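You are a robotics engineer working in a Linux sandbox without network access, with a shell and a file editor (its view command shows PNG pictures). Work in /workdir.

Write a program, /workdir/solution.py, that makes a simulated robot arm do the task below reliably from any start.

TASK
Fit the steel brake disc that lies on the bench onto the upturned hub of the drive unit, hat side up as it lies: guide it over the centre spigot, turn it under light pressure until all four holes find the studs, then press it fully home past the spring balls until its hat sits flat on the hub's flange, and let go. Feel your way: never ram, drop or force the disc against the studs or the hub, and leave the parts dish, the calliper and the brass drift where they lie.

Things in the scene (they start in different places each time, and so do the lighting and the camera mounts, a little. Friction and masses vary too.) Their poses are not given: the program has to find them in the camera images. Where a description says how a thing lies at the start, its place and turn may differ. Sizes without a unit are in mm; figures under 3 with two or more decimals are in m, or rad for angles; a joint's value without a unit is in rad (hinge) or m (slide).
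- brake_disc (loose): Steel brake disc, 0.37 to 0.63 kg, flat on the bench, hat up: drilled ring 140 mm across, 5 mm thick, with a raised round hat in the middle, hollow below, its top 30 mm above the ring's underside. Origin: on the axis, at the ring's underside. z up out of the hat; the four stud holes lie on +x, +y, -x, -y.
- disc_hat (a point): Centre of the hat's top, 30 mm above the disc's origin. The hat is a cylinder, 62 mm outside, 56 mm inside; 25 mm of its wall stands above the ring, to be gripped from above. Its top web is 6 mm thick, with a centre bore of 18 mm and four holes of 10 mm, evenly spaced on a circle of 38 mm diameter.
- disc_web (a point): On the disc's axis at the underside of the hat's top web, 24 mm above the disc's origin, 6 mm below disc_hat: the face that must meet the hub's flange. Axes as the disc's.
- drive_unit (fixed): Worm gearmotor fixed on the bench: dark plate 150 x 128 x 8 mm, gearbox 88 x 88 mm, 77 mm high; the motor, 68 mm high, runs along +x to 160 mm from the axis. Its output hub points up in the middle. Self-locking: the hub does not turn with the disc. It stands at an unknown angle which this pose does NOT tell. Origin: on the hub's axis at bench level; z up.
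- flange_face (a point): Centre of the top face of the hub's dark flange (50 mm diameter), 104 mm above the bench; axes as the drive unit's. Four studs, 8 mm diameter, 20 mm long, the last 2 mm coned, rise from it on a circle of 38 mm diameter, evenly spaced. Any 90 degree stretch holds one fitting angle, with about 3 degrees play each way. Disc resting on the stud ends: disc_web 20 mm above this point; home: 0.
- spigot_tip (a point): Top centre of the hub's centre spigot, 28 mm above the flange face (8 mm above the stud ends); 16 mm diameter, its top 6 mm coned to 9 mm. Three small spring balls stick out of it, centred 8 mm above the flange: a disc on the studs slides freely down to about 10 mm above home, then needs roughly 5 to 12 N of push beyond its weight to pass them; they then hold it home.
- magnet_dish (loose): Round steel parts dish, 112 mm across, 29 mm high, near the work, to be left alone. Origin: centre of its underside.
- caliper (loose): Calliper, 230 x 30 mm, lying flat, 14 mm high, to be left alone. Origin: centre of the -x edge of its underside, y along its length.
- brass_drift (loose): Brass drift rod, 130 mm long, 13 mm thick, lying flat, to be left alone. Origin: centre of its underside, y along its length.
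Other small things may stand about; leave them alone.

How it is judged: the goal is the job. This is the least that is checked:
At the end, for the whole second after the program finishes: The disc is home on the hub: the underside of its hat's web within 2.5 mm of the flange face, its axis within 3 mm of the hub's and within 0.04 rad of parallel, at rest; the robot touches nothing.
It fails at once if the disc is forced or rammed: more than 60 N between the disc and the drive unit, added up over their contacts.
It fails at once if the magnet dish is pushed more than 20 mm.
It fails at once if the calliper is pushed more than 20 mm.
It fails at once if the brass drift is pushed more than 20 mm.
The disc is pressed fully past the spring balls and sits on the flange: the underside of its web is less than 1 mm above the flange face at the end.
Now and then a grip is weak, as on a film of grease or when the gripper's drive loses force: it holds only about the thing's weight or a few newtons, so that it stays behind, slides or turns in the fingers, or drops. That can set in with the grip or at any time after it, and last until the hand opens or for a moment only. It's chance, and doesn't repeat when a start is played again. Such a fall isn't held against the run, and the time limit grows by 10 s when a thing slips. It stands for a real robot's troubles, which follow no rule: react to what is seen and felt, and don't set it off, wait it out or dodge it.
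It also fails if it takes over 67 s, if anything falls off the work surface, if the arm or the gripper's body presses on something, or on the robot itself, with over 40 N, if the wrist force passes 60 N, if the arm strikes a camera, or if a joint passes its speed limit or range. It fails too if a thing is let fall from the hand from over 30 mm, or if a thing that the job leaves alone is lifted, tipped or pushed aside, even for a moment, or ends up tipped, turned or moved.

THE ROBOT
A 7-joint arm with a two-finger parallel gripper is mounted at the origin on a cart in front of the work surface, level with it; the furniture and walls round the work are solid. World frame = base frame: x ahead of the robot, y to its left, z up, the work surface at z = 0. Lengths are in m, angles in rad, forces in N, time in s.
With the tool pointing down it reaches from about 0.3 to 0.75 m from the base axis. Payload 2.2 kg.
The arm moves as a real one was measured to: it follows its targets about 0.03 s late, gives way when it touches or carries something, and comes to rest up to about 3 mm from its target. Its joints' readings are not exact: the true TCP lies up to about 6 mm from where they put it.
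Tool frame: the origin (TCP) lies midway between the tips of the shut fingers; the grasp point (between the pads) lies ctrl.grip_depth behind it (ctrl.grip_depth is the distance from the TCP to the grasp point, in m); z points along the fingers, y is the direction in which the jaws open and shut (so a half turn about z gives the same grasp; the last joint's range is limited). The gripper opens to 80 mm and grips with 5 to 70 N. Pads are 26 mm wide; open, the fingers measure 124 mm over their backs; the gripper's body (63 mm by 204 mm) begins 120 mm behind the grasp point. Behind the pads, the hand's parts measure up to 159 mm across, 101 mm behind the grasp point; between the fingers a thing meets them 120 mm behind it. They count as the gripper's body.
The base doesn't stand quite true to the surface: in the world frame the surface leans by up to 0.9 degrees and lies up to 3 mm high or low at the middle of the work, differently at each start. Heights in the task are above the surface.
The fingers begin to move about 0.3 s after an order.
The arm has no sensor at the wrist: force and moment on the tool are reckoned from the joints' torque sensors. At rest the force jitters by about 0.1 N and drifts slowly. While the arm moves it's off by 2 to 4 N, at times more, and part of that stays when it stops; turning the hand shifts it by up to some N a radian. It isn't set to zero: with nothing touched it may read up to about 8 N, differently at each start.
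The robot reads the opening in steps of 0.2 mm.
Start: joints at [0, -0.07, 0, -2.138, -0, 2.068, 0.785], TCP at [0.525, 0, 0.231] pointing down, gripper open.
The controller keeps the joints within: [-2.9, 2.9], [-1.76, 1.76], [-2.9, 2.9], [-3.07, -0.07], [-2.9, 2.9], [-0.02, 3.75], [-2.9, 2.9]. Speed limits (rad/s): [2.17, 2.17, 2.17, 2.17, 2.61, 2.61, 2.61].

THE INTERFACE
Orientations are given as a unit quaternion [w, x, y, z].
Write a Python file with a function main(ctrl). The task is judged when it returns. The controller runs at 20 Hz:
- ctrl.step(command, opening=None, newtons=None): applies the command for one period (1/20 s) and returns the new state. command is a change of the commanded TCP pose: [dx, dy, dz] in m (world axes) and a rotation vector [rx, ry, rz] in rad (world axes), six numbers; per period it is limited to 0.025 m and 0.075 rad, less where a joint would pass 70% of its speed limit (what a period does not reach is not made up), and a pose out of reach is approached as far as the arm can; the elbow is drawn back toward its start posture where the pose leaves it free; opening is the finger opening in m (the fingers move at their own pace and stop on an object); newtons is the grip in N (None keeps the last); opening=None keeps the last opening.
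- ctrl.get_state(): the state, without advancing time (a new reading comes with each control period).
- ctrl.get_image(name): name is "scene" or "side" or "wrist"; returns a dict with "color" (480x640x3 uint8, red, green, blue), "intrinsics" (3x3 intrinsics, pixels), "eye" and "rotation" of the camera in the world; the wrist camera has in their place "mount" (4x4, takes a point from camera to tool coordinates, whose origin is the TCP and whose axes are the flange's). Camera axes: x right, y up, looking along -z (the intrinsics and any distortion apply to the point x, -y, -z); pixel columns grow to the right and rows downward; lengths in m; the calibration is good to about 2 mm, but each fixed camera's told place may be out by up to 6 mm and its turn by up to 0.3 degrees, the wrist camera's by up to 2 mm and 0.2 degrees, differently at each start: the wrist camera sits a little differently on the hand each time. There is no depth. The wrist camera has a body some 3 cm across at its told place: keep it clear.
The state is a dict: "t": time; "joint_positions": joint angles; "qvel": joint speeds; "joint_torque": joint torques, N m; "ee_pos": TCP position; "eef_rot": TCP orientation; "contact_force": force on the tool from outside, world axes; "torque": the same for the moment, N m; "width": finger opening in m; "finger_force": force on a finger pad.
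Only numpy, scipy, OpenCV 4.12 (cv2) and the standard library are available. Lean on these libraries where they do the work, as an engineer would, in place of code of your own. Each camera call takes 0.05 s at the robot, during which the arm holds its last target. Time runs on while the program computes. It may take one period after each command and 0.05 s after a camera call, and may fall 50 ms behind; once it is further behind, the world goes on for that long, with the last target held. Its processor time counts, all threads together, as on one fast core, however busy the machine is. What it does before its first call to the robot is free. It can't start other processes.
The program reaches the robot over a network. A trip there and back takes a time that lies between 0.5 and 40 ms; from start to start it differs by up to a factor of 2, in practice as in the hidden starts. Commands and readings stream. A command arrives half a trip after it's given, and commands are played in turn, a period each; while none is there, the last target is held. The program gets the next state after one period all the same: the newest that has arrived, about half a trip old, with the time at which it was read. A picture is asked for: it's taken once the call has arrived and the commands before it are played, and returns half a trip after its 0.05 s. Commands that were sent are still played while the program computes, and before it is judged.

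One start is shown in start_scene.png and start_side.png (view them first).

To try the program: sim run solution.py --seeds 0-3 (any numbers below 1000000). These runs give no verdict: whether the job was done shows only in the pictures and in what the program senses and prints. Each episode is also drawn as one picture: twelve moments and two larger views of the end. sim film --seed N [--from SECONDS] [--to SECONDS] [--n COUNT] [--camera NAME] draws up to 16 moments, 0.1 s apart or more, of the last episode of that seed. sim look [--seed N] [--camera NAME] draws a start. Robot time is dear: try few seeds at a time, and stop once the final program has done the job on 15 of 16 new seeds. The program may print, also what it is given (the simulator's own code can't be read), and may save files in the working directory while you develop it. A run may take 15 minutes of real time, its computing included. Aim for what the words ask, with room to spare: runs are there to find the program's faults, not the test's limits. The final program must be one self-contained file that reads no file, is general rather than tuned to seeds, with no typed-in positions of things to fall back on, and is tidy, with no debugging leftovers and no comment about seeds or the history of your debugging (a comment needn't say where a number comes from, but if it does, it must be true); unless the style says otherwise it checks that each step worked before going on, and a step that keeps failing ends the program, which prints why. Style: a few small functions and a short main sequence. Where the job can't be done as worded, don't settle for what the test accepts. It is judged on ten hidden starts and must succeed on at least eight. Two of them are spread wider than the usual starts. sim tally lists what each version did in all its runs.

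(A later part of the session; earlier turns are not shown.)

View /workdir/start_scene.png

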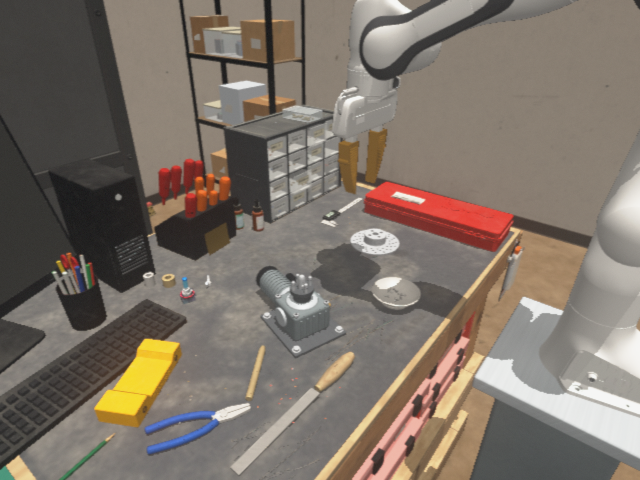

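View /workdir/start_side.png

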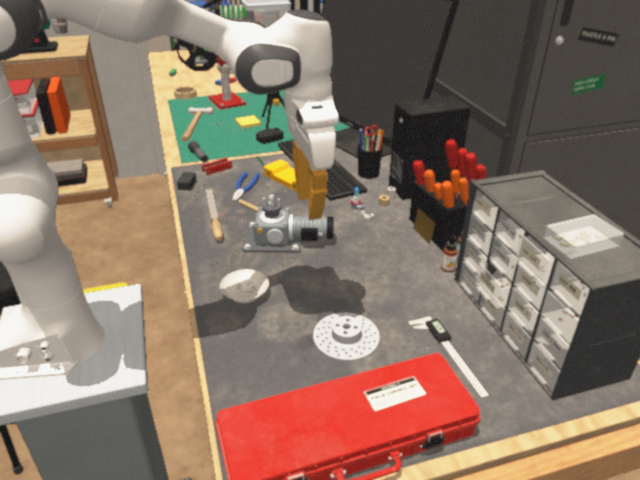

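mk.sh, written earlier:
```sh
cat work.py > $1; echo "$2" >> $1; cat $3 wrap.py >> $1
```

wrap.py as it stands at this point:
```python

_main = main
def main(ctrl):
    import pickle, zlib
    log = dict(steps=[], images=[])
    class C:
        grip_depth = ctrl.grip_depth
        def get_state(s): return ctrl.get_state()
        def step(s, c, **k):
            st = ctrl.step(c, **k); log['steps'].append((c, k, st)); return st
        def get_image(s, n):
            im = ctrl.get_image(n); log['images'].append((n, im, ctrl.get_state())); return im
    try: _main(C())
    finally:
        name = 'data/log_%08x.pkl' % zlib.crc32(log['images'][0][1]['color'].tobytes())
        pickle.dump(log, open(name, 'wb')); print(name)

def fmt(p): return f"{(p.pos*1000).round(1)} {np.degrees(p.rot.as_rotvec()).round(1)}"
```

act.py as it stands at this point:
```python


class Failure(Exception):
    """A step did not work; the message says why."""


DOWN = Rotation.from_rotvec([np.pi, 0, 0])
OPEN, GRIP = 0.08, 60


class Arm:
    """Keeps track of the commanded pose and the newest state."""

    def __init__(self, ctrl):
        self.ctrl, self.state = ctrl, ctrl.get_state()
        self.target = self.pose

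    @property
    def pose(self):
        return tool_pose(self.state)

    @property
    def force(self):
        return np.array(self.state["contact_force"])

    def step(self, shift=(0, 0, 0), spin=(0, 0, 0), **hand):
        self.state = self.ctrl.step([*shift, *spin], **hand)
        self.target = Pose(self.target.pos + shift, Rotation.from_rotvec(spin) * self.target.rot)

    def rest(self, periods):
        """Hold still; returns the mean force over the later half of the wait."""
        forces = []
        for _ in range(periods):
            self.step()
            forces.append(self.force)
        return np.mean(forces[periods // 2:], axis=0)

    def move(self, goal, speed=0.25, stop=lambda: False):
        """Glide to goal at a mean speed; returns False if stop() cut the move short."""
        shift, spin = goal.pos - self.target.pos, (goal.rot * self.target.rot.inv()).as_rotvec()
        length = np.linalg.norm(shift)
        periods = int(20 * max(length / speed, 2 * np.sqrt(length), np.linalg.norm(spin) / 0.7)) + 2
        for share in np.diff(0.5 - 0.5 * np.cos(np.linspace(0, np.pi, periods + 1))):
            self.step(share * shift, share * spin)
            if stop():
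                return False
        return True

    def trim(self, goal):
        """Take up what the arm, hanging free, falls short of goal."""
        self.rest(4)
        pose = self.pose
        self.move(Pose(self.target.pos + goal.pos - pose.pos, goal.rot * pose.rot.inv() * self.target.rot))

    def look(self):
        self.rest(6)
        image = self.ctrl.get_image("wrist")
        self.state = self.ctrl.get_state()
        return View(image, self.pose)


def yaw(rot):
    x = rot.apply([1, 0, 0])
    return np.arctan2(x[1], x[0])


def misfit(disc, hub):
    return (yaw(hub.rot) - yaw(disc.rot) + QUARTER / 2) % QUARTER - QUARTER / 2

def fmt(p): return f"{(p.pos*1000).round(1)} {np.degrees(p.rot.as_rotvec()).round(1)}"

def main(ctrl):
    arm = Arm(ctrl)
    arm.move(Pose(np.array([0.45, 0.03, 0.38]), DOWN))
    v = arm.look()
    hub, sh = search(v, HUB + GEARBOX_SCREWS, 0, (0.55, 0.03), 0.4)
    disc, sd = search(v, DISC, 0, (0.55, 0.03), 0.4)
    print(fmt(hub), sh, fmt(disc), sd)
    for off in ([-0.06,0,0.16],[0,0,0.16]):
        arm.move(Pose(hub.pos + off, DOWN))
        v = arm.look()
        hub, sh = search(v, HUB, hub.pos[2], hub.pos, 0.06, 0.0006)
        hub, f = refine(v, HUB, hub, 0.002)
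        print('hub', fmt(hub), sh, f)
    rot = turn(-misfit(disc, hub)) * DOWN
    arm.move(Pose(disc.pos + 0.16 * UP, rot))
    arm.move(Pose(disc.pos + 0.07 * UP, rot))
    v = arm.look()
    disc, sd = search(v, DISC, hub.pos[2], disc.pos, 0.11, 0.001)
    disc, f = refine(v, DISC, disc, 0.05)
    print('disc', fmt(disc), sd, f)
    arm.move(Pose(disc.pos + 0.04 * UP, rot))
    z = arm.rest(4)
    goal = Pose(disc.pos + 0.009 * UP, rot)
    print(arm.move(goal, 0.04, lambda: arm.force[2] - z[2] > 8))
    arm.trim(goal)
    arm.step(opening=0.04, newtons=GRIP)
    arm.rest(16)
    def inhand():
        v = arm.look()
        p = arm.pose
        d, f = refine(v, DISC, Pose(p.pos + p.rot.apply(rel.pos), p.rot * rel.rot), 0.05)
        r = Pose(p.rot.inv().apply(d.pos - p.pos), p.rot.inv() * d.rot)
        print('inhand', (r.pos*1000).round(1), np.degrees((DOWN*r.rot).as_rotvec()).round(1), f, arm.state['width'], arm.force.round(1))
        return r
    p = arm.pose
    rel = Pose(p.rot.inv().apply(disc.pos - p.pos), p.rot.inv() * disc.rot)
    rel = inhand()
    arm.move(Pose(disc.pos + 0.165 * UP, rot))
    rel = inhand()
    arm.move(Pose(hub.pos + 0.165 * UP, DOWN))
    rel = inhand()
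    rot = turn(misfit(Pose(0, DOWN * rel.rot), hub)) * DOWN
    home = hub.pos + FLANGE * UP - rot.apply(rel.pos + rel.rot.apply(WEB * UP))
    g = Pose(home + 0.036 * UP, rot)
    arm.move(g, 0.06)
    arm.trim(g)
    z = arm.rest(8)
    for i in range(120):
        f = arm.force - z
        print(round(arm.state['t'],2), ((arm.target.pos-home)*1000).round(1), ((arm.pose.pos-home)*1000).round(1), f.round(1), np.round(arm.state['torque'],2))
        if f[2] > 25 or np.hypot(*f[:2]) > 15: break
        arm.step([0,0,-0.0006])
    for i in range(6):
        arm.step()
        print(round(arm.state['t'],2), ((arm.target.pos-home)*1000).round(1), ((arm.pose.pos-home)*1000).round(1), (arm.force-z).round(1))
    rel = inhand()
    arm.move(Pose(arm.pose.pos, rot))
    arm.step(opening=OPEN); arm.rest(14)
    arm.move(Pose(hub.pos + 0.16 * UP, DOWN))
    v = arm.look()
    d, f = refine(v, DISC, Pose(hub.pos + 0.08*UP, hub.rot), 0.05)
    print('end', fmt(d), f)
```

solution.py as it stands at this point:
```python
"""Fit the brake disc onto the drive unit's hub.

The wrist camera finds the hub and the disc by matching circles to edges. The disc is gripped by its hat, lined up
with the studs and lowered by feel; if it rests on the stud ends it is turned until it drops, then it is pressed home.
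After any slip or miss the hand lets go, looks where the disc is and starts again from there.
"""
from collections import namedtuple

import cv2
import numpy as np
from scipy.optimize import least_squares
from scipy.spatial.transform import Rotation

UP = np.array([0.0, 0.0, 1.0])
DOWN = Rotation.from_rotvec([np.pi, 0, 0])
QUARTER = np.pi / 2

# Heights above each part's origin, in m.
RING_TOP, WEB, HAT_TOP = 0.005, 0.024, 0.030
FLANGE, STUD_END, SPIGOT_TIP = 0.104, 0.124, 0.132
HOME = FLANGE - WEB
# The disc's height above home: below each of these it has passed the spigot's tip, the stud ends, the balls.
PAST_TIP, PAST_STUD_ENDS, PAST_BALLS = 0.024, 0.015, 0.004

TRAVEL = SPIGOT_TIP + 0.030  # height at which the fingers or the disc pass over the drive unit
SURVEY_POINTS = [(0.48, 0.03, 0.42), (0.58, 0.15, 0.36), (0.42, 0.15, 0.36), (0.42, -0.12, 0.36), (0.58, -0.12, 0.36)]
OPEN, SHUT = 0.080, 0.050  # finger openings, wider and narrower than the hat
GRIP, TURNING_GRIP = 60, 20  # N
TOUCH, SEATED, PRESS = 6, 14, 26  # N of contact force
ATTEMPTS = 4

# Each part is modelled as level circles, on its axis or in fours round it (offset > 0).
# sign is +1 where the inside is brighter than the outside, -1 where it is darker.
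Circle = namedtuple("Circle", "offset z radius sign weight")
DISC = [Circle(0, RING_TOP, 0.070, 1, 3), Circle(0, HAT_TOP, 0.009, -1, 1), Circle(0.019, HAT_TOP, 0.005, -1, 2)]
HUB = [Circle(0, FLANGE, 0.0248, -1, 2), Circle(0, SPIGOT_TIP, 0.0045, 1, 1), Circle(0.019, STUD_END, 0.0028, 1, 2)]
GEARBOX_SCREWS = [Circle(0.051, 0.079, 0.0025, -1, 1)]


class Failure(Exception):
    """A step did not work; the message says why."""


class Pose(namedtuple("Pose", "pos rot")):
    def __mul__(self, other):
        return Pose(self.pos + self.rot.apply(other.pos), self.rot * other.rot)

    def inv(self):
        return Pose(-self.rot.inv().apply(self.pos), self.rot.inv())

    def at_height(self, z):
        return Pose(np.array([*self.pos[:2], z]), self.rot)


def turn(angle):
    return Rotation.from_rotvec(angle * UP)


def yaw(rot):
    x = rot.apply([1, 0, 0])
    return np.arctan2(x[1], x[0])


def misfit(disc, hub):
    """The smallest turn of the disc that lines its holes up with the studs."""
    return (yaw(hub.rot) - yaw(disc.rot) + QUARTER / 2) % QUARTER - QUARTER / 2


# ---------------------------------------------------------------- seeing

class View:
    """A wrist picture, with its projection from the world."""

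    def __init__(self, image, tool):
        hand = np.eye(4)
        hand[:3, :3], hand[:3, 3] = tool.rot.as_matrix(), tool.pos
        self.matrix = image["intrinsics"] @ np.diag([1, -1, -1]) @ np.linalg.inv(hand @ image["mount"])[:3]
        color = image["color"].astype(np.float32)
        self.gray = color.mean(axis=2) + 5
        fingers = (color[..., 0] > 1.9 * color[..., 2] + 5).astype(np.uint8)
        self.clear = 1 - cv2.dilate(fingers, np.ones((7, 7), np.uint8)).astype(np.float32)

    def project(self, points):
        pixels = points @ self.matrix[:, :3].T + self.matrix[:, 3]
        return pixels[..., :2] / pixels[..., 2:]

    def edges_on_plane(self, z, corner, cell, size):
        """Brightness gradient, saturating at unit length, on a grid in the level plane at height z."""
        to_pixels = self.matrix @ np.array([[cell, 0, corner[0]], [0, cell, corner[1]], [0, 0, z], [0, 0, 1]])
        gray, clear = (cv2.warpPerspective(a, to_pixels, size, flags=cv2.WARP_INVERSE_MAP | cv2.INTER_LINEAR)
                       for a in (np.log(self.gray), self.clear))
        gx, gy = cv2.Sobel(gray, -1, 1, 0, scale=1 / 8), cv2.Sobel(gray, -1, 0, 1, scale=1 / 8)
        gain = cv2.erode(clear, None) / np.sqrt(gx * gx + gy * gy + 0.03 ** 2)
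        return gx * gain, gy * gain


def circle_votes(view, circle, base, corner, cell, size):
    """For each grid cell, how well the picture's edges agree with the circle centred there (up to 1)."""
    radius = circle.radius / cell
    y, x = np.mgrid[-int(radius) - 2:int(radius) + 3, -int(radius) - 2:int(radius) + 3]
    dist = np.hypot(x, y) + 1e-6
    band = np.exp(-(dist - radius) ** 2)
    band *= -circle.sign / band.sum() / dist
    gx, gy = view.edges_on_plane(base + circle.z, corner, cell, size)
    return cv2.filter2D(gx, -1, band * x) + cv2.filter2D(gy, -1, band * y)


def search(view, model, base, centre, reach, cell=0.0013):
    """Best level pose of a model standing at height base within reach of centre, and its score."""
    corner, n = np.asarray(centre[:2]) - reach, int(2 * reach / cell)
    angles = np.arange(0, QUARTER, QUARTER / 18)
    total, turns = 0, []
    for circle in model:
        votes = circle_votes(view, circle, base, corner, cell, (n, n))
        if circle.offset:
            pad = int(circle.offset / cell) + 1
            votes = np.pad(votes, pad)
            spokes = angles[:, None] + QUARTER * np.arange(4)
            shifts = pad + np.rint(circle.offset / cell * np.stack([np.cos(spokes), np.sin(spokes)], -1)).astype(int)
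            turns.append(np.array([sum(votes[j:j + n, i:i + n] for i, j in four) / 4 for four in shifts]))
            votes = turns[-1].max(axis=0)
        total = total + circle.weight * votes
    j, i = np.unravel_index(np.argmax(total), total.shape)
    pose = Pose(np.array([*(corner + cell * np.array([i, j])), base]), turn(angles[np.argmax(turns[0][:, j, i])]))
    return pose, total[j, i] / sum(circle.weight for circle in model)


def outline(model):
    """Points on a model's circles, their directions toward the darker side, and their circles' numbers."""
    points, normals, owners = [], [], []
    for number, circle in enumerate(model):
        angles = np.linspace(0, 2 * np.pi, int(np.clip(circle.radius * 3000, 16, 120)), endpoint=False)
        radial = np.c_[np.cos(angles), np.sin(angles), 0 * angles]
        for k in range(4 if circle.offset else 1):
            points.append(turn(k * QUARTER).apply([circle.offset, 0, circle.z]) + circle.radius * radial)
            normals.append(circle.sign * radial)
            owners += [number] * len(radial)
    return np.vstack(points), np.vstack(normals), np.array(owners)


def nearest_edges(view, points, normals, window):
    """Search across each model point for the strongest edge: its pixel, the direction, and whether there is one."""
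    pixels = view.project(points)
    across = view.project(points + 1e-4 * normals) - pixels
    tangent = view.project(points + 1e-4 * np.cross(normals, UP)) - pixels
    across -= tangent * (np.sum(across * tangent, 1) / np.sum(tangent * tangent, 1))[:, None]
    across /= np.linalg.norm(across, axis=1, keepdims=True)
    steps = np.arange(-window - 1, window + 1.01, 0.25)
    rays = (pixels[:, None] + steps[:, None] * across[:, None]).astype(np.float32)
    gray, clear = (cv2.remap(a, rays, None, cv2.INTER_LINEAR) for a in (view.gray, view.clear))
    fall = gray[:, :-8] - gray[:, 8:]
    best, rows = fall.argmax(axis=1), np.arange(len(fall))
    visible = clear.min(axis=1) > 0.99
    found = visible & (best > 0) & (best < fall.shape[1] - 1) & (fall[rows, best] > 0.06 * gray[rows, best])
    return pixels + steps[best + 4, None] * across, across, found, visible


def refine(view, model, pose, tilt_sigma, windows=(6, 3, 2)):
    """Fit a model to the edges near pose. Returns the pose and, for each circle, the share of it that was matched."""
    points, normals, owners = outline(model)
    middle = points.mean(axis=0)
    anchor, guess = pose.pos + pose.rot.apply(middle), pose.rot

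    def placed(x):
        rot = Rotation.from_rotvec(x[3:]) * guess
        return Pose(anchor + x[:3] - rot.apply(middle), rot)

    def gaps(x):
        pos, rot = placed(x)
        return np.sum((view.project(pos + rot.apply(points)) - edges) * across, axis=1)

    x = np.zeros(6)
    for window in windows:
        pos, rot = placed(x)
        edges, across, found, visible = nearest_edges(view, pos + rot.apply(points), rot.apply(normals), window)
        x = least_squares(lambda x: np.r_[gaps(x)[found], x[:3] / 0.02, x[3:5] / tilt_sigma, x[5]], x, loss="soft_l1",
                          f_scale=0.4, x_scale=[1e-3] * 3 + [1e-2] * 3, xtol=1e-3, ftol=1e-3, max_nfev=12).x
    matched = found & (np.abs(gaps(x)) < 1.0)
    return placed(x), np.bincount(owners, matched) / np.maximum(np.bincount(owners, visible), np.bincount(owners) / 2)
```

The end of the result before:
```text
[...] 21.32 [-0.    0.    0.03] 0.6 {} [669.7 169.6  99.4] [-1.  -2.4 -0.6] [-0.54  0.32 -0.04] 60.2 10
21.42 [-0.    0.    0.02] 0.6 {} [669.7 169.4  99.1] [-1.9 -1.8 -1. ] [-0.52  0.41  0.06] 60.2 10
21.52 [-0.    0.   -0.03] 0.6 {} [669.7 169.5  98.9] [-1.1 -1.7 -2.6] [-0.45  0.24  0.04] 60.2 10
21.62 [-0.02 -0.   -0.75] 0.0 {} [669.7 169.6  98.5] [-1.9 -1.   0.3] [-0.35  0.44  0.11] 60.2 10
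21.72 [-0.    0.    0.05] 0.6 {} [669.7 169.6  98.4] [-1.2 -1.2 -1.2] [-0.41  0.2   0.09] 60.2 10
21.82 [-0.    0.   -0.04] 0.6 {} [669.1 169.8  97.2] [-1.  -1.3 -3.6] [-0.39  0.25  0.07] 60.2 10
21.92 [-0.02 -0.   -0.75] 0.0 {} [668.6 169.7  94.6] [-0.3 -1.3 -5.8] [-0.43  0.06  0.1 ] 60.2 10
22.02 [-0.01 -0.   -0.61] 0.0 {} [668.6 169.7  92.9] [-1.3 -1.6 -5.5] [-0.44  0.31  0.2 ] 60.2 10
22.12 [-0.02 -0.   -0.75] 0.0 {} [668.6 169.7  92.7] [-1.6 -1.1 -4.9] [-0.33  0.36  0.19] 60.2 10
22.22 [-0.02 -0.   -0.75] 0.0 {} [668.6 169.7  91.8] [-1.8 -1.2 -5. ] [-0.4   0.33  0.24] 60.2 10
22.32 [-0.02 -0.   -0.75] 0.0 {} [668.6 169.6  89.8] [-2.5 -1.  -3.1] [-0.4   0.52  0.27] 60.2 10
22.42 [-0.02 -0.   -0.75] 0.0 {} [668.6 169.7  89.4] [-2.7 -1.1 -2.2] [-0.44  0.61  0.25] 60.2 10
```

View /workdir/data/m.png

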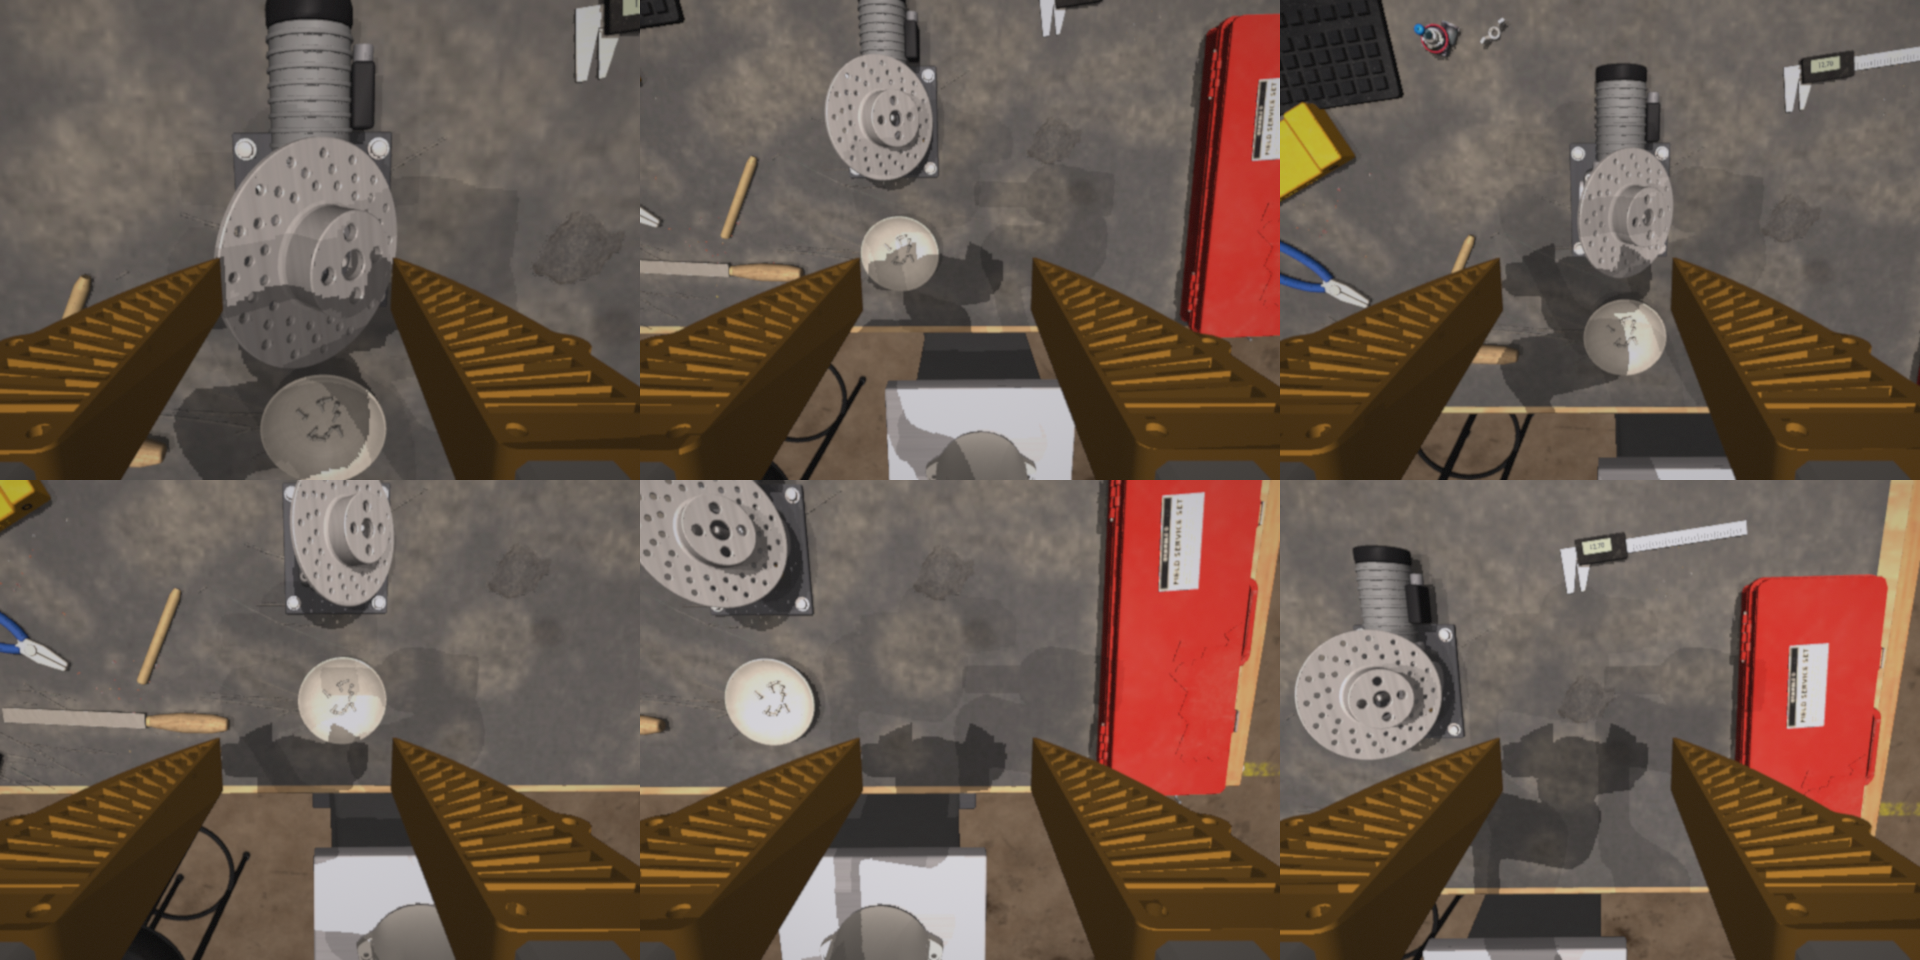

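```bash
cd /workdir; cat > work.py <<'E'
"""Fit the brake disc onto the drive unit's hub.

The wrist camera finds the hub and the disc by matching circles to edges. The disc is gripped by its hat, lined up
with the studs and lowered by feel; if it rests on the stud ends it is turned until it drops, then it is pressed home.
After a slip or a miss the hand lets go, looks where the disc is and starts again from there.
"""
from collections import namedtuple
from contextlib import suppress

import cv2
import numpy as np
from scipy.optimize import least_squares
from scipy.spatial.transform import Rotation

UP = np.array([0.0, 0.0, 1.0])
LEVEL, DOWN = Rotation.identity(), Rotation.from_rotvec([np.pi, 0, 0])
QUARTER = np.pi / 2

# The parts' sizes in m; heights are above each part's origin.
RIM, RING_TOP, WEB, HAT_TOP = 0.070, 0.005, 0.024, 0.030
STUD_CIRCLE, FLANGE, STUD_END, SPIGOT_TIP = 0.019, 0.104, 0.124, 0.132
HOME = FLANGE - WEB
# The disc's height above home: below these it has passed the spigot's tip, the stud ends, the spring balls.
PAST_TIP, PAST_STUD_ENDS, PAST_BALLS = 0.024, 0.015, 0.004

TRAVEL = SPIGOT_TIP + 0.030  # height at which the fingers or the carried disc pass over the hub
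CLEAR = SPIGOT_TIP + 0.080  # height at which the fingers pass over a disc lying askew on the hub
SURVEY_POINTS = [(0.48, 0.03, 0.42), (0.58, 0.15, 0.36), (0.42, 0.15, 0.36), (0.42, -0.12, 0.36), (0.58, -0.12, 0.36)]
OPEN, SHUT = 0.080, 0.050  # finger openings, wider and narrower than the hat
GRIP, TURNING_GRIP = 60, 10  # N
TOUCH, SEATED, PRESS = 6, 14, 26  # contact force in N: light, on the flange, most against the balls
ATTEMPTS = 4

# Each part is modelled as circles square to its axis, on the axis or in fours round it (offset > 0).
# sign is +1 where the inside is brighter than the outside, -1 where it is darker.
Circle = namedtuple("Circle", "offset z radius sign weight")
DISC = [Circle(0, RING_TOP, RIM, 1, 3), Circle(0, HAT_TOP, 0.009, -1, 1), Circle(STUD_CIRCLE, HAT_TOP, 0.005, -1, 2)]
HUB = [Circle(0, FLANGE, 0.0248, -1, 2), Circle(0, SPIGOT_TIP, 0.0045, 1, 1),
       Circle(STUD_CIRCLE, STUD_END, 0.0028, 1, 2)]
GEARBOX_SCREWS = [Circle(0.051, 0.079, 0.0025, -1, 1)]


class Failure(Exception):
    """A step did not work; the message says why."""


# ---------------------------------------------------------------- geometry

class Pose(namedtuple("Pose", "pos rot")):
    def __mul__(self, other):
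        return Pose(self.pos + self.rot.apply(other.pos), self.rot * other.rot)

    def inv(self):
        return Pose(-self.rot.inv().apply(self.pos), self.rot.inv())

    def matrix(self):
        return np.vstack([np.c_[self.rot.as_matrix(), self.pos], [0, 0, 0, 1]])

    def at_height(self, z):
        return Pose(np.array([*self.pos[:2], z]), self.rot)

    def along(self, distance):
        """The pose moved along its own z axis."""
        return Pose(self.pos + self.rot.apply(distance * UP), self.rot)


def turn(angle):
    return Rotation.from_rotvec(angle * UP)


def lean(rot):
    """The rotation that tips the vertical onto rot's z axis."""
    return Rotation.align_vectors([rot.apply(UP)], [UP])[0]


def yaw(rot):
    return (lean(rot).inv() * rot).as_rotvec()[2]


def misfit(disc, hub):
    """The smallest turn of the disc that lines its holes up with the studs."""
    return (yaw(hub.rot) - yaw(disc.rot) + QUARTER / 2) % QUARTER - QUARTER / 2


def in_line(disc, hub, height):
    """The nearest pose of the disc, at a height on the hub's axis, with its holes in line with the studs."""
    return hub * Pose(height * UP, turn(yaw(disc.rot) + misfit(disc, hub) - yaw(hub.rot)))


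def above_home(disc, hub):
    return (hub.inv() * disc).pos[2] - HOME


def on_spigot(disc, hub):
    return np.linalg.norm((hub.inv() * disc).pos[:2]) < 0.005 and above_home(disc, hub) < PAST_TIP


def square_to_bench(hub, disc):
    """Give the hub the bench's lean, which the wide disc lying on it shows best; the stud ends stay where seen."""
    return Pose(hub.along(STUD_END).pos, lean(disc.rot) * turn(yaw(hub.rot))).along(-STUD_END)


# ---------------------------------------------------------------- seeing

class View:
    """A wrist picture, with its projection from the world and the fingers masked out."""

    def __init__(self, image, tool):
        self.matrix = image["intrinsics"] @ np.diag([1, -1, -1]) @ np.linalg.inv(tool.matrix() @ image["mount"])[:3]
        color = image["color"].astype(np.float32)
        self.gray = color.mean(axis=2) + 5
        self.log_gray = np.log(self.gray)
        orange = (color[..., 0] > 1.9 * color[..., 2] + 5).astype(np.uint8)
        self.clear = 1 - cv2.dilate(orange, np.ones((7, 7), np.uint8)).astype(np.float32)

    def project(self, points):
        pixels = points @ self.matrix[:, :3].T + self.matrix[:, 3]
        return pixels[..., :2] / pixels[..., 2:]

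    def gradients(self, grid, n):
        """Relative change of brightness, saturating at unit length, on n x n cells that grid (4x3) puts in space."""
        gray, clear = (cv2.warpPerspective(a, self.matrix @ grid, (n, n), flags=cv2.WARP_INVERSE_MAP | cv2.INTER_LINEAR)
                       for a in (self.log_gray, self.clear))
        gx, gy = cv2.Sobel(gray, -1, 1, 0, scale=1 / 8), cv2.Sobel(gray, -1, 0, 1, scale=1 / 8)
        gain = cv2.erode(clear, None) / np.sqrt(gx * gx + gy * gy + 0.03 ** 2)
        return gx * gain, gy * gain


def circle_votes(gx, gy, radius):
    """For each cell, how well the gradients agree (up to 1) with a bright circle centred there."""
    y, x = np.mgrid[-int(radius) - 2:int(radius) + 3, -int(radius) - 2:int(radius) + 3]
    dist = np.hypot(x, y) + 1e-6
    band = np.exp(-(dist - radius) ** 2)
    band /= -band.sum() * dist
    return cv2.filter2D(gx, -1, band * x) + cv2.filter2D(gy, -1, band * y)


def search(view, model, frame, reach, cell=0.0013):
    """The score (up to 1) and pose of a model's best match, standing in a square of frame's xy plane."""
    n, place, total, turns = int(2 * reach / cell), frame.matrix(), 0, []
    for circle in model:
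        grid = place @ [[cell, 0, -reach], [0, cell, -reach], [0, 0, circle.z], [0, 0, 1]]
        votes = circle.sign * circle_votes(*view.gradients(grid, n), circle.radius / cell)
        if circle.offset:
            angles, pad = np.arange(0, QUARTER, 1.4 * cell / circle.offset), int(circle.offset / cell) + 1
            spokes, padded = angles[:, None] + QUARTER * np.arange(4), np.pad(votes, pad)
            shifts = pad + np.rint(circle.offset / cell * np.stack([np.cos(spokes), np.sin(spokes)], -1)).astype(int)
            by_angle = np.array([sum(padded[j:j + n, i:i + n] for i, j in four) for four in shifts])
            turns.append((angles, by_angle))
            votes = by_angle.max(axis=0) / 4
        total = total + circle.weight * votes
    j, i = np.unravel_index(np.argmax(total), total.shape)
    angles, by_angle = turns[0]
    found = Pose(np.array([i * cell - reach, j * cell - reach, 0]), turn(angles[np.argmax(by_angle[:, j, i])]))
    return total[j, i] / sum(circle.weight for circle in model), frame * found


def outline(model):
    """Points on a model's circles, their directions toward the darker side, and their circles' numbers."""
    points, normals, owners = [], [], []
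    for number, circle in enumerate(model):
        angles = np.linspace(0, 2 * np.pi, int(np.clip(circle.radius * 3000, 16, 120)), endpoint=False)
        radial = np.c_[np.cos(angles), np.sin(angles), 0 * angles]
        for k in range(4 if circle.offset else 1):
            points.append(turn(k * QUARTER).apply([circle.offset, 0, circle.z]) + circle.radius * radial)
            normals.append(circle.sign * radial)
            owners += [number] * len(radial)
    return np.vstack(points), np.vstack(normals), np.array(owners)


def nearest_edges(view, pose, points, normals, window):
    """Search across each outline point for the strongest edge: (its pixel, the direction, found, point in sight)."""
    pixels, outward, onward = (view.project(pose.pos + pose.rot.apply(points + 1e-4 * nudge))
                               for nudge in (0, normals, np.cross(normals, UP)))
    across = (onward - pixels)[:, ::-1] * [1, -1]
    across *= (np.sign(np.sum(across * (outward - pixels), axis=1)) / np.linalg.norm(across, axis=1))[:, None]
    steps = np.arange(-window - 1, window + 1.01, 0.25)
    rays = (pixels[:, None] + steps[:, None] * across[:, None]).astype(np.float32)
    gray, clear = (cv2.remap(a, rays, None, cv2.INTER_LINEAR) for a in (view.gray, view.clear))
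    fall = gray[:, :-8] - gray[:, 8:]
    best, rows = fall.argmax(axis=1), np.arange(len(fall))
    visible = clear.min(axis=1) > 0.99
    found = visible & (best > 0) & (best < fall.shape[1] - 1) & (fall[rows, best] > 0.06 * gray[rows, best])
    return pixels + steps[best + 4, None] * across, across, found, visible


def refine(view, model, guess, tilt_sigma):
    """Fit a model to the edges near a guessed pose. Returns the share of each circle that matched, and the pose."""
    points, normals, owners = outline(model)
    middle = points[:, 2].mean()
    pivot = guess.along(middle).pos

    def placed(x):
        return Pose(pivot + x[:3], Rotation.from_rotvec(x[3:]) * guess.rot).along(-middle)

    def gaps(x):
        pos, rot = placed(x)
        return np.sum((view.project(pos + rot.apply(points)) - edges) * across, axis=1)

    x = np.zeros(6)
    for window in (6, 4, 3, 2):
        edges, across, found, visible = nearest_edges(view, placed(x), points, normals, window)
        x = least_squares(lambda x: np.r_[gaps(x)[found], x[:3] / 0.02, x[3:5] / tilt_sigma, x[5]], x, loss="soft_l1",
                          f_scale=0.4, x_scale=[1e-3] * 3 + [1e-2] * 3, xtol=1e-3, ftol=1e-3, max_nfev=12).x
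    matched = np.bincount(owners, found & (np.abs(gaps(x)) < 1.0))
    return matched / np.maximum(np.bincount(owners, visible), np.bincount(owners) / 2), placed(x)


def match_hub(view, near):
    """The hub's pose in a close view, or None."""
    _, guess = search(view, HUB + GEARBOX_SCREWS, near, 0.085, 0.001)
    matched, hub = refine(view, HUB, guess, 0.002)
    print('hub', fmt(hub), matched.round(2), _) #DBG
    return hub if matched.mean() > 0.5 else None


def match_disc(view, frames, reach=0.11, cell=0.0013, tries=2):
    """The pose of the disc, lying roughly in the xy plane of one of frames, or None."""
    guesses = sorted((search(view, DISC, frame, reach, cell) for frame in frames), key=lambda guess: -guess[0])
    matched, disc = max((refine(view, DISC, pose, 0.05) for _, pose in guesses[:tries]), key=lambda fit: fit[0].mean())
    print('disc', fmt(disc), matched.round(2), round(float(guesses[0][0]), 2)) #DBG
    return disc if matched[0] > 0.5 and matched.mean() > 0.45 else None


def match_fallen_disc(view, near):
    """The pose of a disc lying hat up at any slant and height around a place, or None."""
    slants = [Rotation.from_rotvec(np.radians([x, y, 0])) for x in range(-55, 56, 11) for y in range(-55, 56, 11)
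              if np.hypot(x, y) < 57]
    frames = [Pose(np.array([*near[:2], z]), slant) for slant in slants for z in np.arange(-0.02, 0.17, 0.03)]
    return match_disc(view, frames, reach=0.15, cell=0.003, tries=12)
E
cat > tf.py <<'E'
import pickle,time,sys
exec(open('work.py').read().split('# ---------------------------------------------------------------- moving')[0])
def fmt(p): return f"{(p.pos*1000).round(1)} {np.degrees(p.rot.as_rotvec()).round(1)}"
def mkview(im,s): return View(im,Pose(np.array(s['ee_pos']),Rotation.from_quat(s['eef_rot'],scalar_first=True)))
if __name__=='__main__':
  cv2.setNumThreads(1)
  L=pickle.load(open('data/log_283875bc.pkl','rb'))
  for i in range(7,13):
   for near in ([0.57,0.127],[0.57,0.07]):
    n,im,s=L['images'][i]; t=time.process_time(); d=match_fallen_disc(mkview(im,s),near); print(i,d and np.degrees(lean(d.rot).as_rotvec()).round(1),round(time.process_time()-t,2))
E
OMP_NUM_THREADS=1 python3 tf.py
```

```text
disc [572.  121.4 101.6] [41.8 -2.5  7.1] [0.97 0.92 0.89] 0.48
7 [41.9  0.2  0. ] 2.01
disc [571.9 121.4 101.6] [41.8 -2.6  7.1] [0.97 0.92 0.89] 0.48
7 [41.9  0.2  0. ] 2.0
disc [571.4 122.8 100.6] [41.3 -2.1  6.7] [0.94 0.73 0.78] 0.74
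8 [41.4  0.4  0. ] 1.94
disc [571.4 122.8 100.4] [41.3 -2.1  6.8] [0.94 0.73 0.78] 0.72
8 [41.3  0.5  0. ] 1.94
disc [571.8 120.8 101.9] [41.5 -2.6  7.2] [0.88 0.62 0.75] 0.66
9 [41.5  0.1  0. ] 1.9
disc [571.9 120.8 101.9] [41.5 -2.7  7.3] [0.88 0.62 0.78] 0.67
9 [41.5  0.   0. ] 1.93
disc [572.1 122.8 101.9] [42.  -2.6  6.7] [0.83 0.69 0.77] 0.56
10 [42.1 -0.1  0. ] 1.88
disc [572.1 122.8 101.8] [42.  -2.6  6.5] [0.84 0.69 0.8 ] 0.61
10 [42.1 -0.1  0. ] 1.86
disc [571.1 125.2 100.4] [41.6 -2.5  7.1] [0.96 1.   0.97] 0.62
11 [41.6  0.2  0. ] 1.87
disc [571.1 125.4 100.1] [41.5 -2.3  7. ] [0.96 0.96 0.98] 0.62
11 [41.6  0.4  0. ] 1.83
disc [570.8 122.5 101.9] [41.5 -2.4  7. ] [0.99 0.92 1.  ] 0.82
12 [41.6  0.2  0. ] 1.92
disc [570.8 122.5 101.9] [41.4 -2.5  7. ] [0.99 0.92 0.98] 0.76
12 [41.5  0.2  0. ] 1.91
```

```bash
cd /workdir; cat >> work.py <<'E'


# ---------------------------------------------------------------- moving

class Arm:
    """Keeps the commanded pose, the newest state and, while the disc is gripped, its pose in the hand."""

    def __init__(self, ctrl):
        self.ctrl, self.state = ctrl, ctrl.get_state()
        self.target, self.held = self.pose, None
        self.eye = ctrl.get_image("wrist")["mount"][:3, 3]

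    @property
    def pose(self):
        return Pose(np.array(self.state["ee_pos"]), Rotation.from_quat(self.state["eef_rot"], scalar_first=True))

    @property
    def disc(self):
        return self.pose * self.held

    @property
    def force(self):
        return np.array(self.state["contact_force"])

    def step(self, shift=(0, 0, 0), spin=(0, 0, 0), **fingers):
        self.state = self.ctrl.step([*shift, *spin], **fingers)
        self.target = Pose(self.target.pos + shift, Rotation.from_rotvec(spin) * self.target.rot)
        if self.held and self.state["width"] < SHUT + 0.003:
            self.held = None
            raise Failure("the disc slipped out of the fingers")

    def rest(self, periods):
        """Hold still; returns the mean force over the later half of the wait."""
        forces = []
        for _ in range(periods):
            self.step()
            forces.append(self.force)
        return np.mean(forces[periods // 2:], axis=0)

    def move(self, goal, speed=0.25, limit=25):
        """Glide to goal within a mean speed; fails if the force changes by more than limit on the way."""
        shift, spin = goal.pos - self.target.pos, (goal.rot * self.target.rot.inv()).as_rotvec()
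        length, free = np.linalg.norm(shift), self.force
        periods = int(20 * max(length / speed, 2 * np.sqrt(length), np.linalg.norm(spin) / 0.6)) + 2
        for share in np.diff(0.5 - 0.5 * np.cos(np.linspace(0, np.pi, periods + 1))):
            self.step(share * shift, share * spin)
            if np.linalg.norm(self.force - free) > limit:
                raise Failure("the hand met something in its way")

    def move_disc(self, goal, speed=0.25, limit=15):
        self.move(goal * self.held.inv(), speed, limit)

    def look(self, settle=6):
        self.rest(settle)
        image = self.ctrl.get_image("wrist")
        self.state = self.ctrl.get_state()
        return View(image, self.pose)

    def set_fingers(self, opening):
        """Open or shut the fingers and wait until they have stopped."""
        self.step(opening=opening, newtons=GRIP)
        self.rest(8)
        for _ in range(20):
            before = self.state["width"]
            self.rest(2)
            if abs(self.state["width"] - before) < 0.0003:
                return


def feel_down(arm, free, floor, enough=lambda push: push > TOUCH, speed=0.015):
    """Lower the hand until enough(push), or to the height floor; returns whether contact stopped it.

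    free is the force reading with nothing touched. The hand yields to sideways force, and draws back when it runs
    ahead of its command, as when the disc snaps past the spring balls.
    """
    stride, last = speed / 20, arm.pose.pos[2]
    for _ in range(int((last - floor + 0.02) / stride)):
        contact, z = arm.force - free, arm.pose.pos[2]
        if enough(contact[2]):
            return True
        if z < floor:
            break
        sideways = 5e-5 * (contact[:2] - np.clip(contact[:2], -3, 3))
        advance = stride - 2 * max(last - z - 1.5 * stride, 0)
        arm.step([*sideways, 0] + advance * arm.target.rot.apply(UP))
        last = z
    return False


# ---------------------------------------------------------------- the job

def survey(arm, model, bench):
    """Yield likely poses of a part standing at the bench's height, looking from one high point after another."""
    for point in SURVEY_POINTS:
        above = Pose(np.array(point), DOWN)
        arm.move(above)
        score, pose = search(arm.look(3), model, Pose(above.pos, LEVEL).at_height(bench), 0.42)
        print('survey', fmt(pose), round(float(score), 2)) #DBG
        if score > 0.45:
            yield pose


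def locate_hub(arm):
    """Find the drive unit, then measure its hub with the camera straight above it."""
    for near in survey(arm, HUB + GEARBOX_SCREWS, 0):
        arm.move(Pose(near.pos - DOWN.apply(arm.eye), DOWN).at_height(TRAVEL))
        hub = match_hub(arm.look(), near)
        if hub:
            return hub
    raise Failure("the hub is nowhere to be seen")


def locate_disc(arm, hub, sightings):
    """Measure the disc from above its hat, the hand turned so that it will be straight once the disc fits the hub."""
    for near in filter(None, sightings):
        arm.move(Pose(near.along(TRAVEL).pos, lean(near.rot) * turn(-misfit(near, hub)) * DOWN))
        disc = match_disc(arm.look(), [near])
        if disc:
            return disc
    raise Failure("the disc is nowhere to be seen lying hat up")


def look_below(arm, hub):
    """The pose of a disc lying flat below the hand, on the hub or on the bench, or None."""
    frames = [Pose(arm.pose.pos, LEVEL).at_height(hub.pos[2])]
    if np.linalg.norm(arm.pose.pos[:2] - hub.pos[:2]) < RIM:
        frames = [hub.along(HOME + height) for height in np.arange(0, 0.035, 0.005)]
    return match_disc(arm.look(), frames)


def look_around(arm, hub, below):
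    """Yield sightings of a disc that was let go or lost: flat below the hand, askew near it, or further off."""
    yield below
    place = arm.pose.pos
    arm.move(Pose(place - DOWN.apply(arm.eye) / 2, DOWN).at_height(CLEAR + 0.12))
    yield match_fallen_disc(arm.look(), place)
    yield from survey(arm, DISC, hub.pos[2])


def check_grip(arm):
    """Measure the disc's pose in the hand anew, if the picture allows; returns how far it has slid."""
    view, before = arm.look(4), arm.disc
    disc = match_disc(view, [before.along(-slide) for slide in np.arange(0, 0.025, 0.005)]) or before
    arm.held = arm.pose.inv() * disc
    print('  held', (arm.held.pos * 1000).round(1), 'turned', round(np.degrees(misfit(before, disc)), 1)) #DBG
    return np.linalg.norm(disc.pos - before.pos)


def pick(arm, disc):
    """Grip the hat with the fingertips just off the ring, which they feel for unless the disc lies askew."""
    rot = arm.target.rot
    arm.move(Pose(disc.along(HAT_TOP + 0.015).pos, rot))
    free = arm.rest(3)
    arm.move(Pose(disc.along(RING_TOP + 0.005).pos, rot), 0.05, limit=12)
    if lean(disc.rot).magnitude() < 0.1:
        if not feel_down(arm, free, disc.pos[2] - 0.003):
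            raise Failure("the fingertips did not find the ring")
        print('touch', ((arm.pose.pos - disc.pos) * 1000).round(1), arm.state['t']) #DBG
        arm.move(Pose(arm.pose.pos, rot).along(-0.001))
    arm.set_fingers(SHUT)
    if not SHUT + 0.004 < arm.state["width"] < 0.066 or arm.state["finger_force"] < GRIP / 2:
        raise Failure("the fingers got no firm hold of the hat")
    arm.held = arm.pose.inv() * disc
    check_grip(arm)


def carry(arm, hub):
    """Lift the disc and bring its bore just above the spigot, its holes in line with the studs."""
    lifted = arm.disc.along(HAT_TOP)
    arm.move_disc(lifted, limit=25)
    arm.move_disc(lifted.at_height(hub.pos[2] + TRAVEL + RIM * np.sin(lean(lifted.rot).magnitude())))
    if check_grip(arm) > 0.003:
        raise Failure("the disc slides in the fingers")
    arm.move_disc(in_line(arm.disc, hub, TRAVEL))
    check_grip(arm)
    goal = in_line(arm.disc, hub, SPIGOT_TIP - WEB + 0.008)
    arm.move_disc(goal, 0.06)
    arm.rest(3)
    arm.move(Pose(arm.target.pos + (goal.pos - arm.disc.pos) * [1, 1, 0], arm.target.rot))


def turn_onto_studs(arm, hub, free, floor):
    """Turn the disc on the stud ends under light pressure, a little back and then forward, until it drops over them.

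    The grip is eased meanwhile, so that the hat turns in the fingers rather than forcing a stud.
    """
    arm.step(newtons=TURNING_GRIP)
    axis, level = hub.rot.apply(UP), arm.pose.pos[2]
    for angle in np.radians(0.6) * np.r_[-np.ones(14), np.ones(160)]:
        ease = 5e-5 * (arm.force[2] - free[2] - TOUCH)
        arm.step(np.cross(angle * axis, arm.pose.pos - arm.disc.pos) + ease * axis, angle * axis)
        if arm.pose.pos[2] < level - 0.0008:
            print('   drop', round(np.degrees(misfit(arm.disc, hub)), 1), round(above_home(arm.disc, hub) * 1000, 1), (arm.force - free).round(1), arm.state['t']) #DBG
            feel_down(arm, free, floor)
            level = arm.pose.pos[2]
        if above_home(arm.disc, hub) < PAST_STUD_ENDS:
            arm.step(newtons=GRIP)
            return
    raise Failure("the holes did not find the studs")


def press_home(arm, hub, free, floor):
    """Push the disc past the spring balls until the flange bears a steady load."""
    def enough(push):
        return push > (SEATED if above_home(arm.disc, hub) < PAST_BALLS else PRESS)

    for _ in range(3):
        feel_down(arm, free, floor, enough, speed=0.008)
        if enough(arm.rest(4)[2] - free[2] + 3):
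            break
    else:
        raise Failure("the disc bore no steady load")
    print('pressed', round(above_home(arm.disc, hub) * 1000, 1), (arm.force - free).round(1), arm.state['t']) #DBG
    if above_home(arm.disc, hub) > PAST_BALLS:
        raise Failure("the disc did not pass the spring balls")


def seat(arm, hub):
    """Feel the disc down over the spigot and the studs, then press it home."""
    free, floor = arm.rest(5), hub.along(HOME - 0.003).pos[2]
    feel_down(arm, free, floor)
    check_grip(arm)
    print('contact', round(above_home(arm.disc, hub) * 1000, 1), ((hub.inv() * arm.disc).pos * 1000).round(1)[:2], (arm.force - free).round(1), arm.state['t']) #DBG
    if above_home(arm.disc, hub) > PAST_TIP:
        raise Failure("the bore missed the spigot")
    if above_home(arm.disc, hub) > PAST_STUD_ENDS:
        turn_onto_studs(arm, hub, free, floor)
    press_home(arm, hub, free, floor)


def put_back(arm, start):
    """Lay the held disc down where it lay at the start."""
    place = Pose(start.pos, lean(start.rot) * turn(yaw(arm.disc.rot)))
    if np.linalg.norm(arm.disc.pos[:2] - place.pos[:2]) > 0.01:
        for over in (arm.disc, place):
            arm.move_disc(over.at_height(TRAVEL), limit=25)
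    arm.move_disc(place.along(0.012), 0.15)
    feel_down(arm, arm.rest(3), place.pos[2])


def let_go(arm):
    """Take the load off the hand, open it and draw it back clear of the disc."""
    arm.held = None
    arm.rest(4)
    arm.move(Pose(arm.pose.pos, arm.target.rot), limit=np.inf)
    arm.set_fingers(OPEN)
    if arm.state["width"] < OPEN - 0.005:
        raise Failure("the fingers did not open")
    arm.move(arm.target.along(-HAT_TOP))
    arm.move(arm.target.at_height(max(arm.target.pos[2], CLEAR)))


def try_fitting(arm, hub, disc, start):
    """One attempt; however it goes, it ends with the hand open and clear."""
    try:
        pick(arm, disc)
        carry(arm, hub)
        seat(arm, hub)
    except Failure as why:
        print(f"Setback: {why}.")
        if arm.held and not on_spigot(arm.disc, hub):
            with suppress(Failure):
                put_back(arm, start)
    let_go(arm)


def main(ctrl):
    arm = Arm(ctrl)
    try:
        hub = locate_hub(arm)
        start = disc = locate_disc(arm, hub, survey(arm, DISC, hub.pos[2]))
        hub = square_to_bench(hub, start)
        for _ in range(ATTEMPTS):
            try_fitting(arm, hub, disc, start)
            disc = look_below(arm, hub)
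            if not (disc and is_home(disc, hub)):
                disc = locate_disc(arm, hub, look_around(arm, hub, disc))
            if is_home(disc, hub):
                print(f"The disc is home, seen {1000 * above_home(disc, hub):+.1f} mm from the flange.")
                return
        raise Failure(f"the disc is not home after {ATTEMPTS} attempts")
    except Failure as why:
        print(f"Stopped: {why}.")
E
python3 - <<'E'
s=open('/workdir/work.py').read()
s=s.replace('''def square_to_bench''','''def is_home(disc, hub):
    return on_spigot(disc, hub) and above_home(disc, hub) < PAST_BALLS


def square_to_bench''',1)
open('/workdir/work.py','w').write(s)
E
sh mk.sh d1.py "DIST=0.08" inj_drop.py; sim run d1.py --seeds 24
sh mk.sh d1.py "DIST=0.115" inj_drop.py; sim run d1.py --seeds 25
sh mk.sh d1.py "DIST=0.02" inj_drop.py; sim run d1.py --seeds 26
```

```text
seed 24: ran (52.14 s, 6.77 s of it while the program computed)
  peaks (forces smoothed over 0.04 s; joint_speed as a share of its limit): {'wrist_N': 8.76, 'joint_speed': 0.81}
  printed:
    survey [569.6 126.1   0. ] [0.  0.  5.5] 0.77
    hub [570.7 127.4  -2.6] [ 0.2 -0.   6.1] [0.95 1.   1.  ] 0.85530835
    survey [589.1 -36.4  -2.6] [ 0.   0.  32.9] 0.98
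    disc [587.5 -37.   -5.2] [ 0.4 -0.1 32.8] [0.99 1.   1.  ] 0.94
    touch [-0.1 -0.3  6.6] 8.1833
    disc [587.2 -35.6  -4.5] [ 0.3 -0.1 32.9] [1.   1.   0.98] 0.81
      held [ 0.3 -2.2  6.7] turned 0.1
    disc [586.4 -35.4 150.7] [ 0.7 -0.2 32.9] [0.84 1.   1.  ] 0.7
      held [ 0.4 -2.3 12.5] turned 0.0
    Setback: the disc slides in the fingers.
    disc [586.1 -37.   -5.4] [ 0.3 -0.  32.7] [1. 1. 1.] 0.96
    disc [586.1 -37.1  -5.3] [ 0.3  0.1 32.8] [1. 1. 1.] 0.94
    touch [-0.2 -0.9  6.1] 19.0333
    disc [586.4 -36.5  -4.5] [ 0.4 -0.  33. ] [1. 1. 1.] 0.81
      held [ 0.8 -2.2  6.5] turned 0.2
    disc [585.6 -36.4 156.5] [ 0.7 -0.  32.8] [0.81 1.   1.  ] 0.7
      held [ 0.9 -2.2  6.6] turned -0.2
    DROP at 0.049 22.4583
    Setback: the disc slipped out of the fingers.
    disc [586.1 102.5  79.2] [-1.3  2.  31. ] [0.09 0.58 0.38] 0.38
    disc [576.3 115.8 103.7] [29.8 22.2 26.4] [0.98 1.   0.98] 0.68
    disc [574.4 117.8 103.9] [29.6 22.3 26.6] [0.84 0.92 0.91] 0.79
    Setback: the fingers got no firm hold of the hat.
    disc [596.9 112.6  99.9] [ 0.6 -0.7 15.1] [0.11 0.62 0.44] 0.39
    disc [582.1 123.  104.2] [27.2 24.9 15.9] [0.92 1.   0.92] 0.75
    disc [580.7 124.2 103.2] [26.8 25.3 15.5] [0.9  1.   0.97] 0.85
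    Setback: the fingers got no firm hold of the hat.
    disc [600.7 111.6 111.2] [ 3.7  0.7 16. ] [0.1  0.69 0.55] 0.42
    disc [582.2 123.  104.4] [27.  24.9 15.7] [0.91 1.   0.94] 0.72
    disc [580.4 123.9 103.2] [26.8 25.4 15.6] [0.88 1.   0.97] 0.83
    Stopped: the disc is not home after 4 attempts.
    data/log_283875bc.pkl
seed 24 drawn, picture: /workdir/pics/film_11_24.png
1 run
seed 25: ran (29.54 s, 3.27 s of it while the program computed)
  peaks (forces smoothed over 0.04 s; joint_speed as a share of its limit): {'wrist_N': 7.68, 'joint_speed': 0.46}
  printed:
    survey [539.7  24.7   0. ] [ 0.   0.  38.4] 0.87
    hub [537.8  24.8  -2.8] [ 0.3  1.1 37.6] [0.96 0.75 0.72] 0.7786751
    survey [ 515.  -184.6   -2.8] [ 0.   0.  49.4] 0.97
    disc [ 513.3 -184.3   -1.6] [ 0.5  1.5 51.4] [1.   0.92 0.97] 0.96
    touch [0.5 0.2 5.7] 8.4417
    disc [ 513.5 -182.7   -0.6] [ 0.3  1.3 51.7] [1.   1.   0.91] 0.79
      held [-0.4 -1.9  5.5] turned 0.2
    disc [ 513.5 -181.9  158.1] [ 0.5  1.4 51.6] [1.   1.   0.94] 0.76
      held [-0.4 -1.8  5.6] turned -0.1
    DROP at 0.079 11.8333
    Setback: the disc slipped out of the fingers.
    disc [534.   26.6 118.9] [ 10.2   3.6 107.3] [0.13 0.27 0.31] 0.25
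    disc [538.2  19.  -25.1] [ 31.8 -42.    5.6] [0.35 0.58 0.22] 0.42
    survey [ 487.7 -224.9   -2.8] [ 0.   0.  38.4] 0.45
    disc [ 484.9 -234.5   -7.5] [ 0.8  5.8 40.1] [0.29 0.58 0.44] 0.45
    survey [ 474.6 -251.8   -2.8] [ 0.   0.  76.8] 0.3
    survey [ 486.2 -246.6   -2.8] [ 0.   0.  43.9] 0.33
    survey [ 484.9 -228.    -2.8] [ 0.   0.  38.4] 0.61
    disc [ 485.2 -234.9   -6.8] [-0.2  5.4 40. ] [0.33 0.62 0.55] 0.47
    survey [513.6  48.9  -2.8] [ 0.   0.  43.9] 0.32
    Stopped: the disc is nowhere to be seen lying hat up.
    data/log_d8615a4f.pkl
seed 25 drawn, picture: /workdir/pics/film_12_25.png
1 run
seed 26: ran (15.86 s, 0.65 s of it while the program computed)
  peaks (forces smoothed over 0.04 s; joint_speed as a share of its limit): {'wrist_N': 9.91, 'joint_speed': 0.44}
  printed:
    survey [616.4  61.1   0. ] [ 0.   0.  38.4] 0.8
    hub [618.2  62.2  -6. ] [ 0.   0.2 40.1] [1. 1. 1.] 0.7488536
    survey [448.7 -66.3  -6. ] [ 0.  0. 22.] 0.98
    disc [449.4 -64.9  -4.2] [  0.6   0.5 109.5] [0.99 1.   1.  ] 0.95
    touch [-0.2 -0.4  5.2] 8.225
    disc [449.8 -64.9  -3.6] [  0.6   0.6 109.4] [1. 1. 1.] 0.8
      held [-0.3 -0.8  5.7] turned -0.1
    disc [448.4 -63.9 153.3] [  1.3   0.6 109.5] [0.86 1.   0.86] 0.67
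      held [-0.4 -0.8  6. ] turned 0.1
    DROP at 0.023 11.8083
    Setback: the disc slipped out of the fingers.
    disc [618.1  62.3  73.4] [-0.5  0.9 39.4] [0.93 0.54 0.69] 0.67
    The disc is home, seen -0.6 mm from the flange.
    data/log_4d1ee335.pkl
seed 26 drawn, picture: /workdir/pics/film_13_26.png
1 run
```

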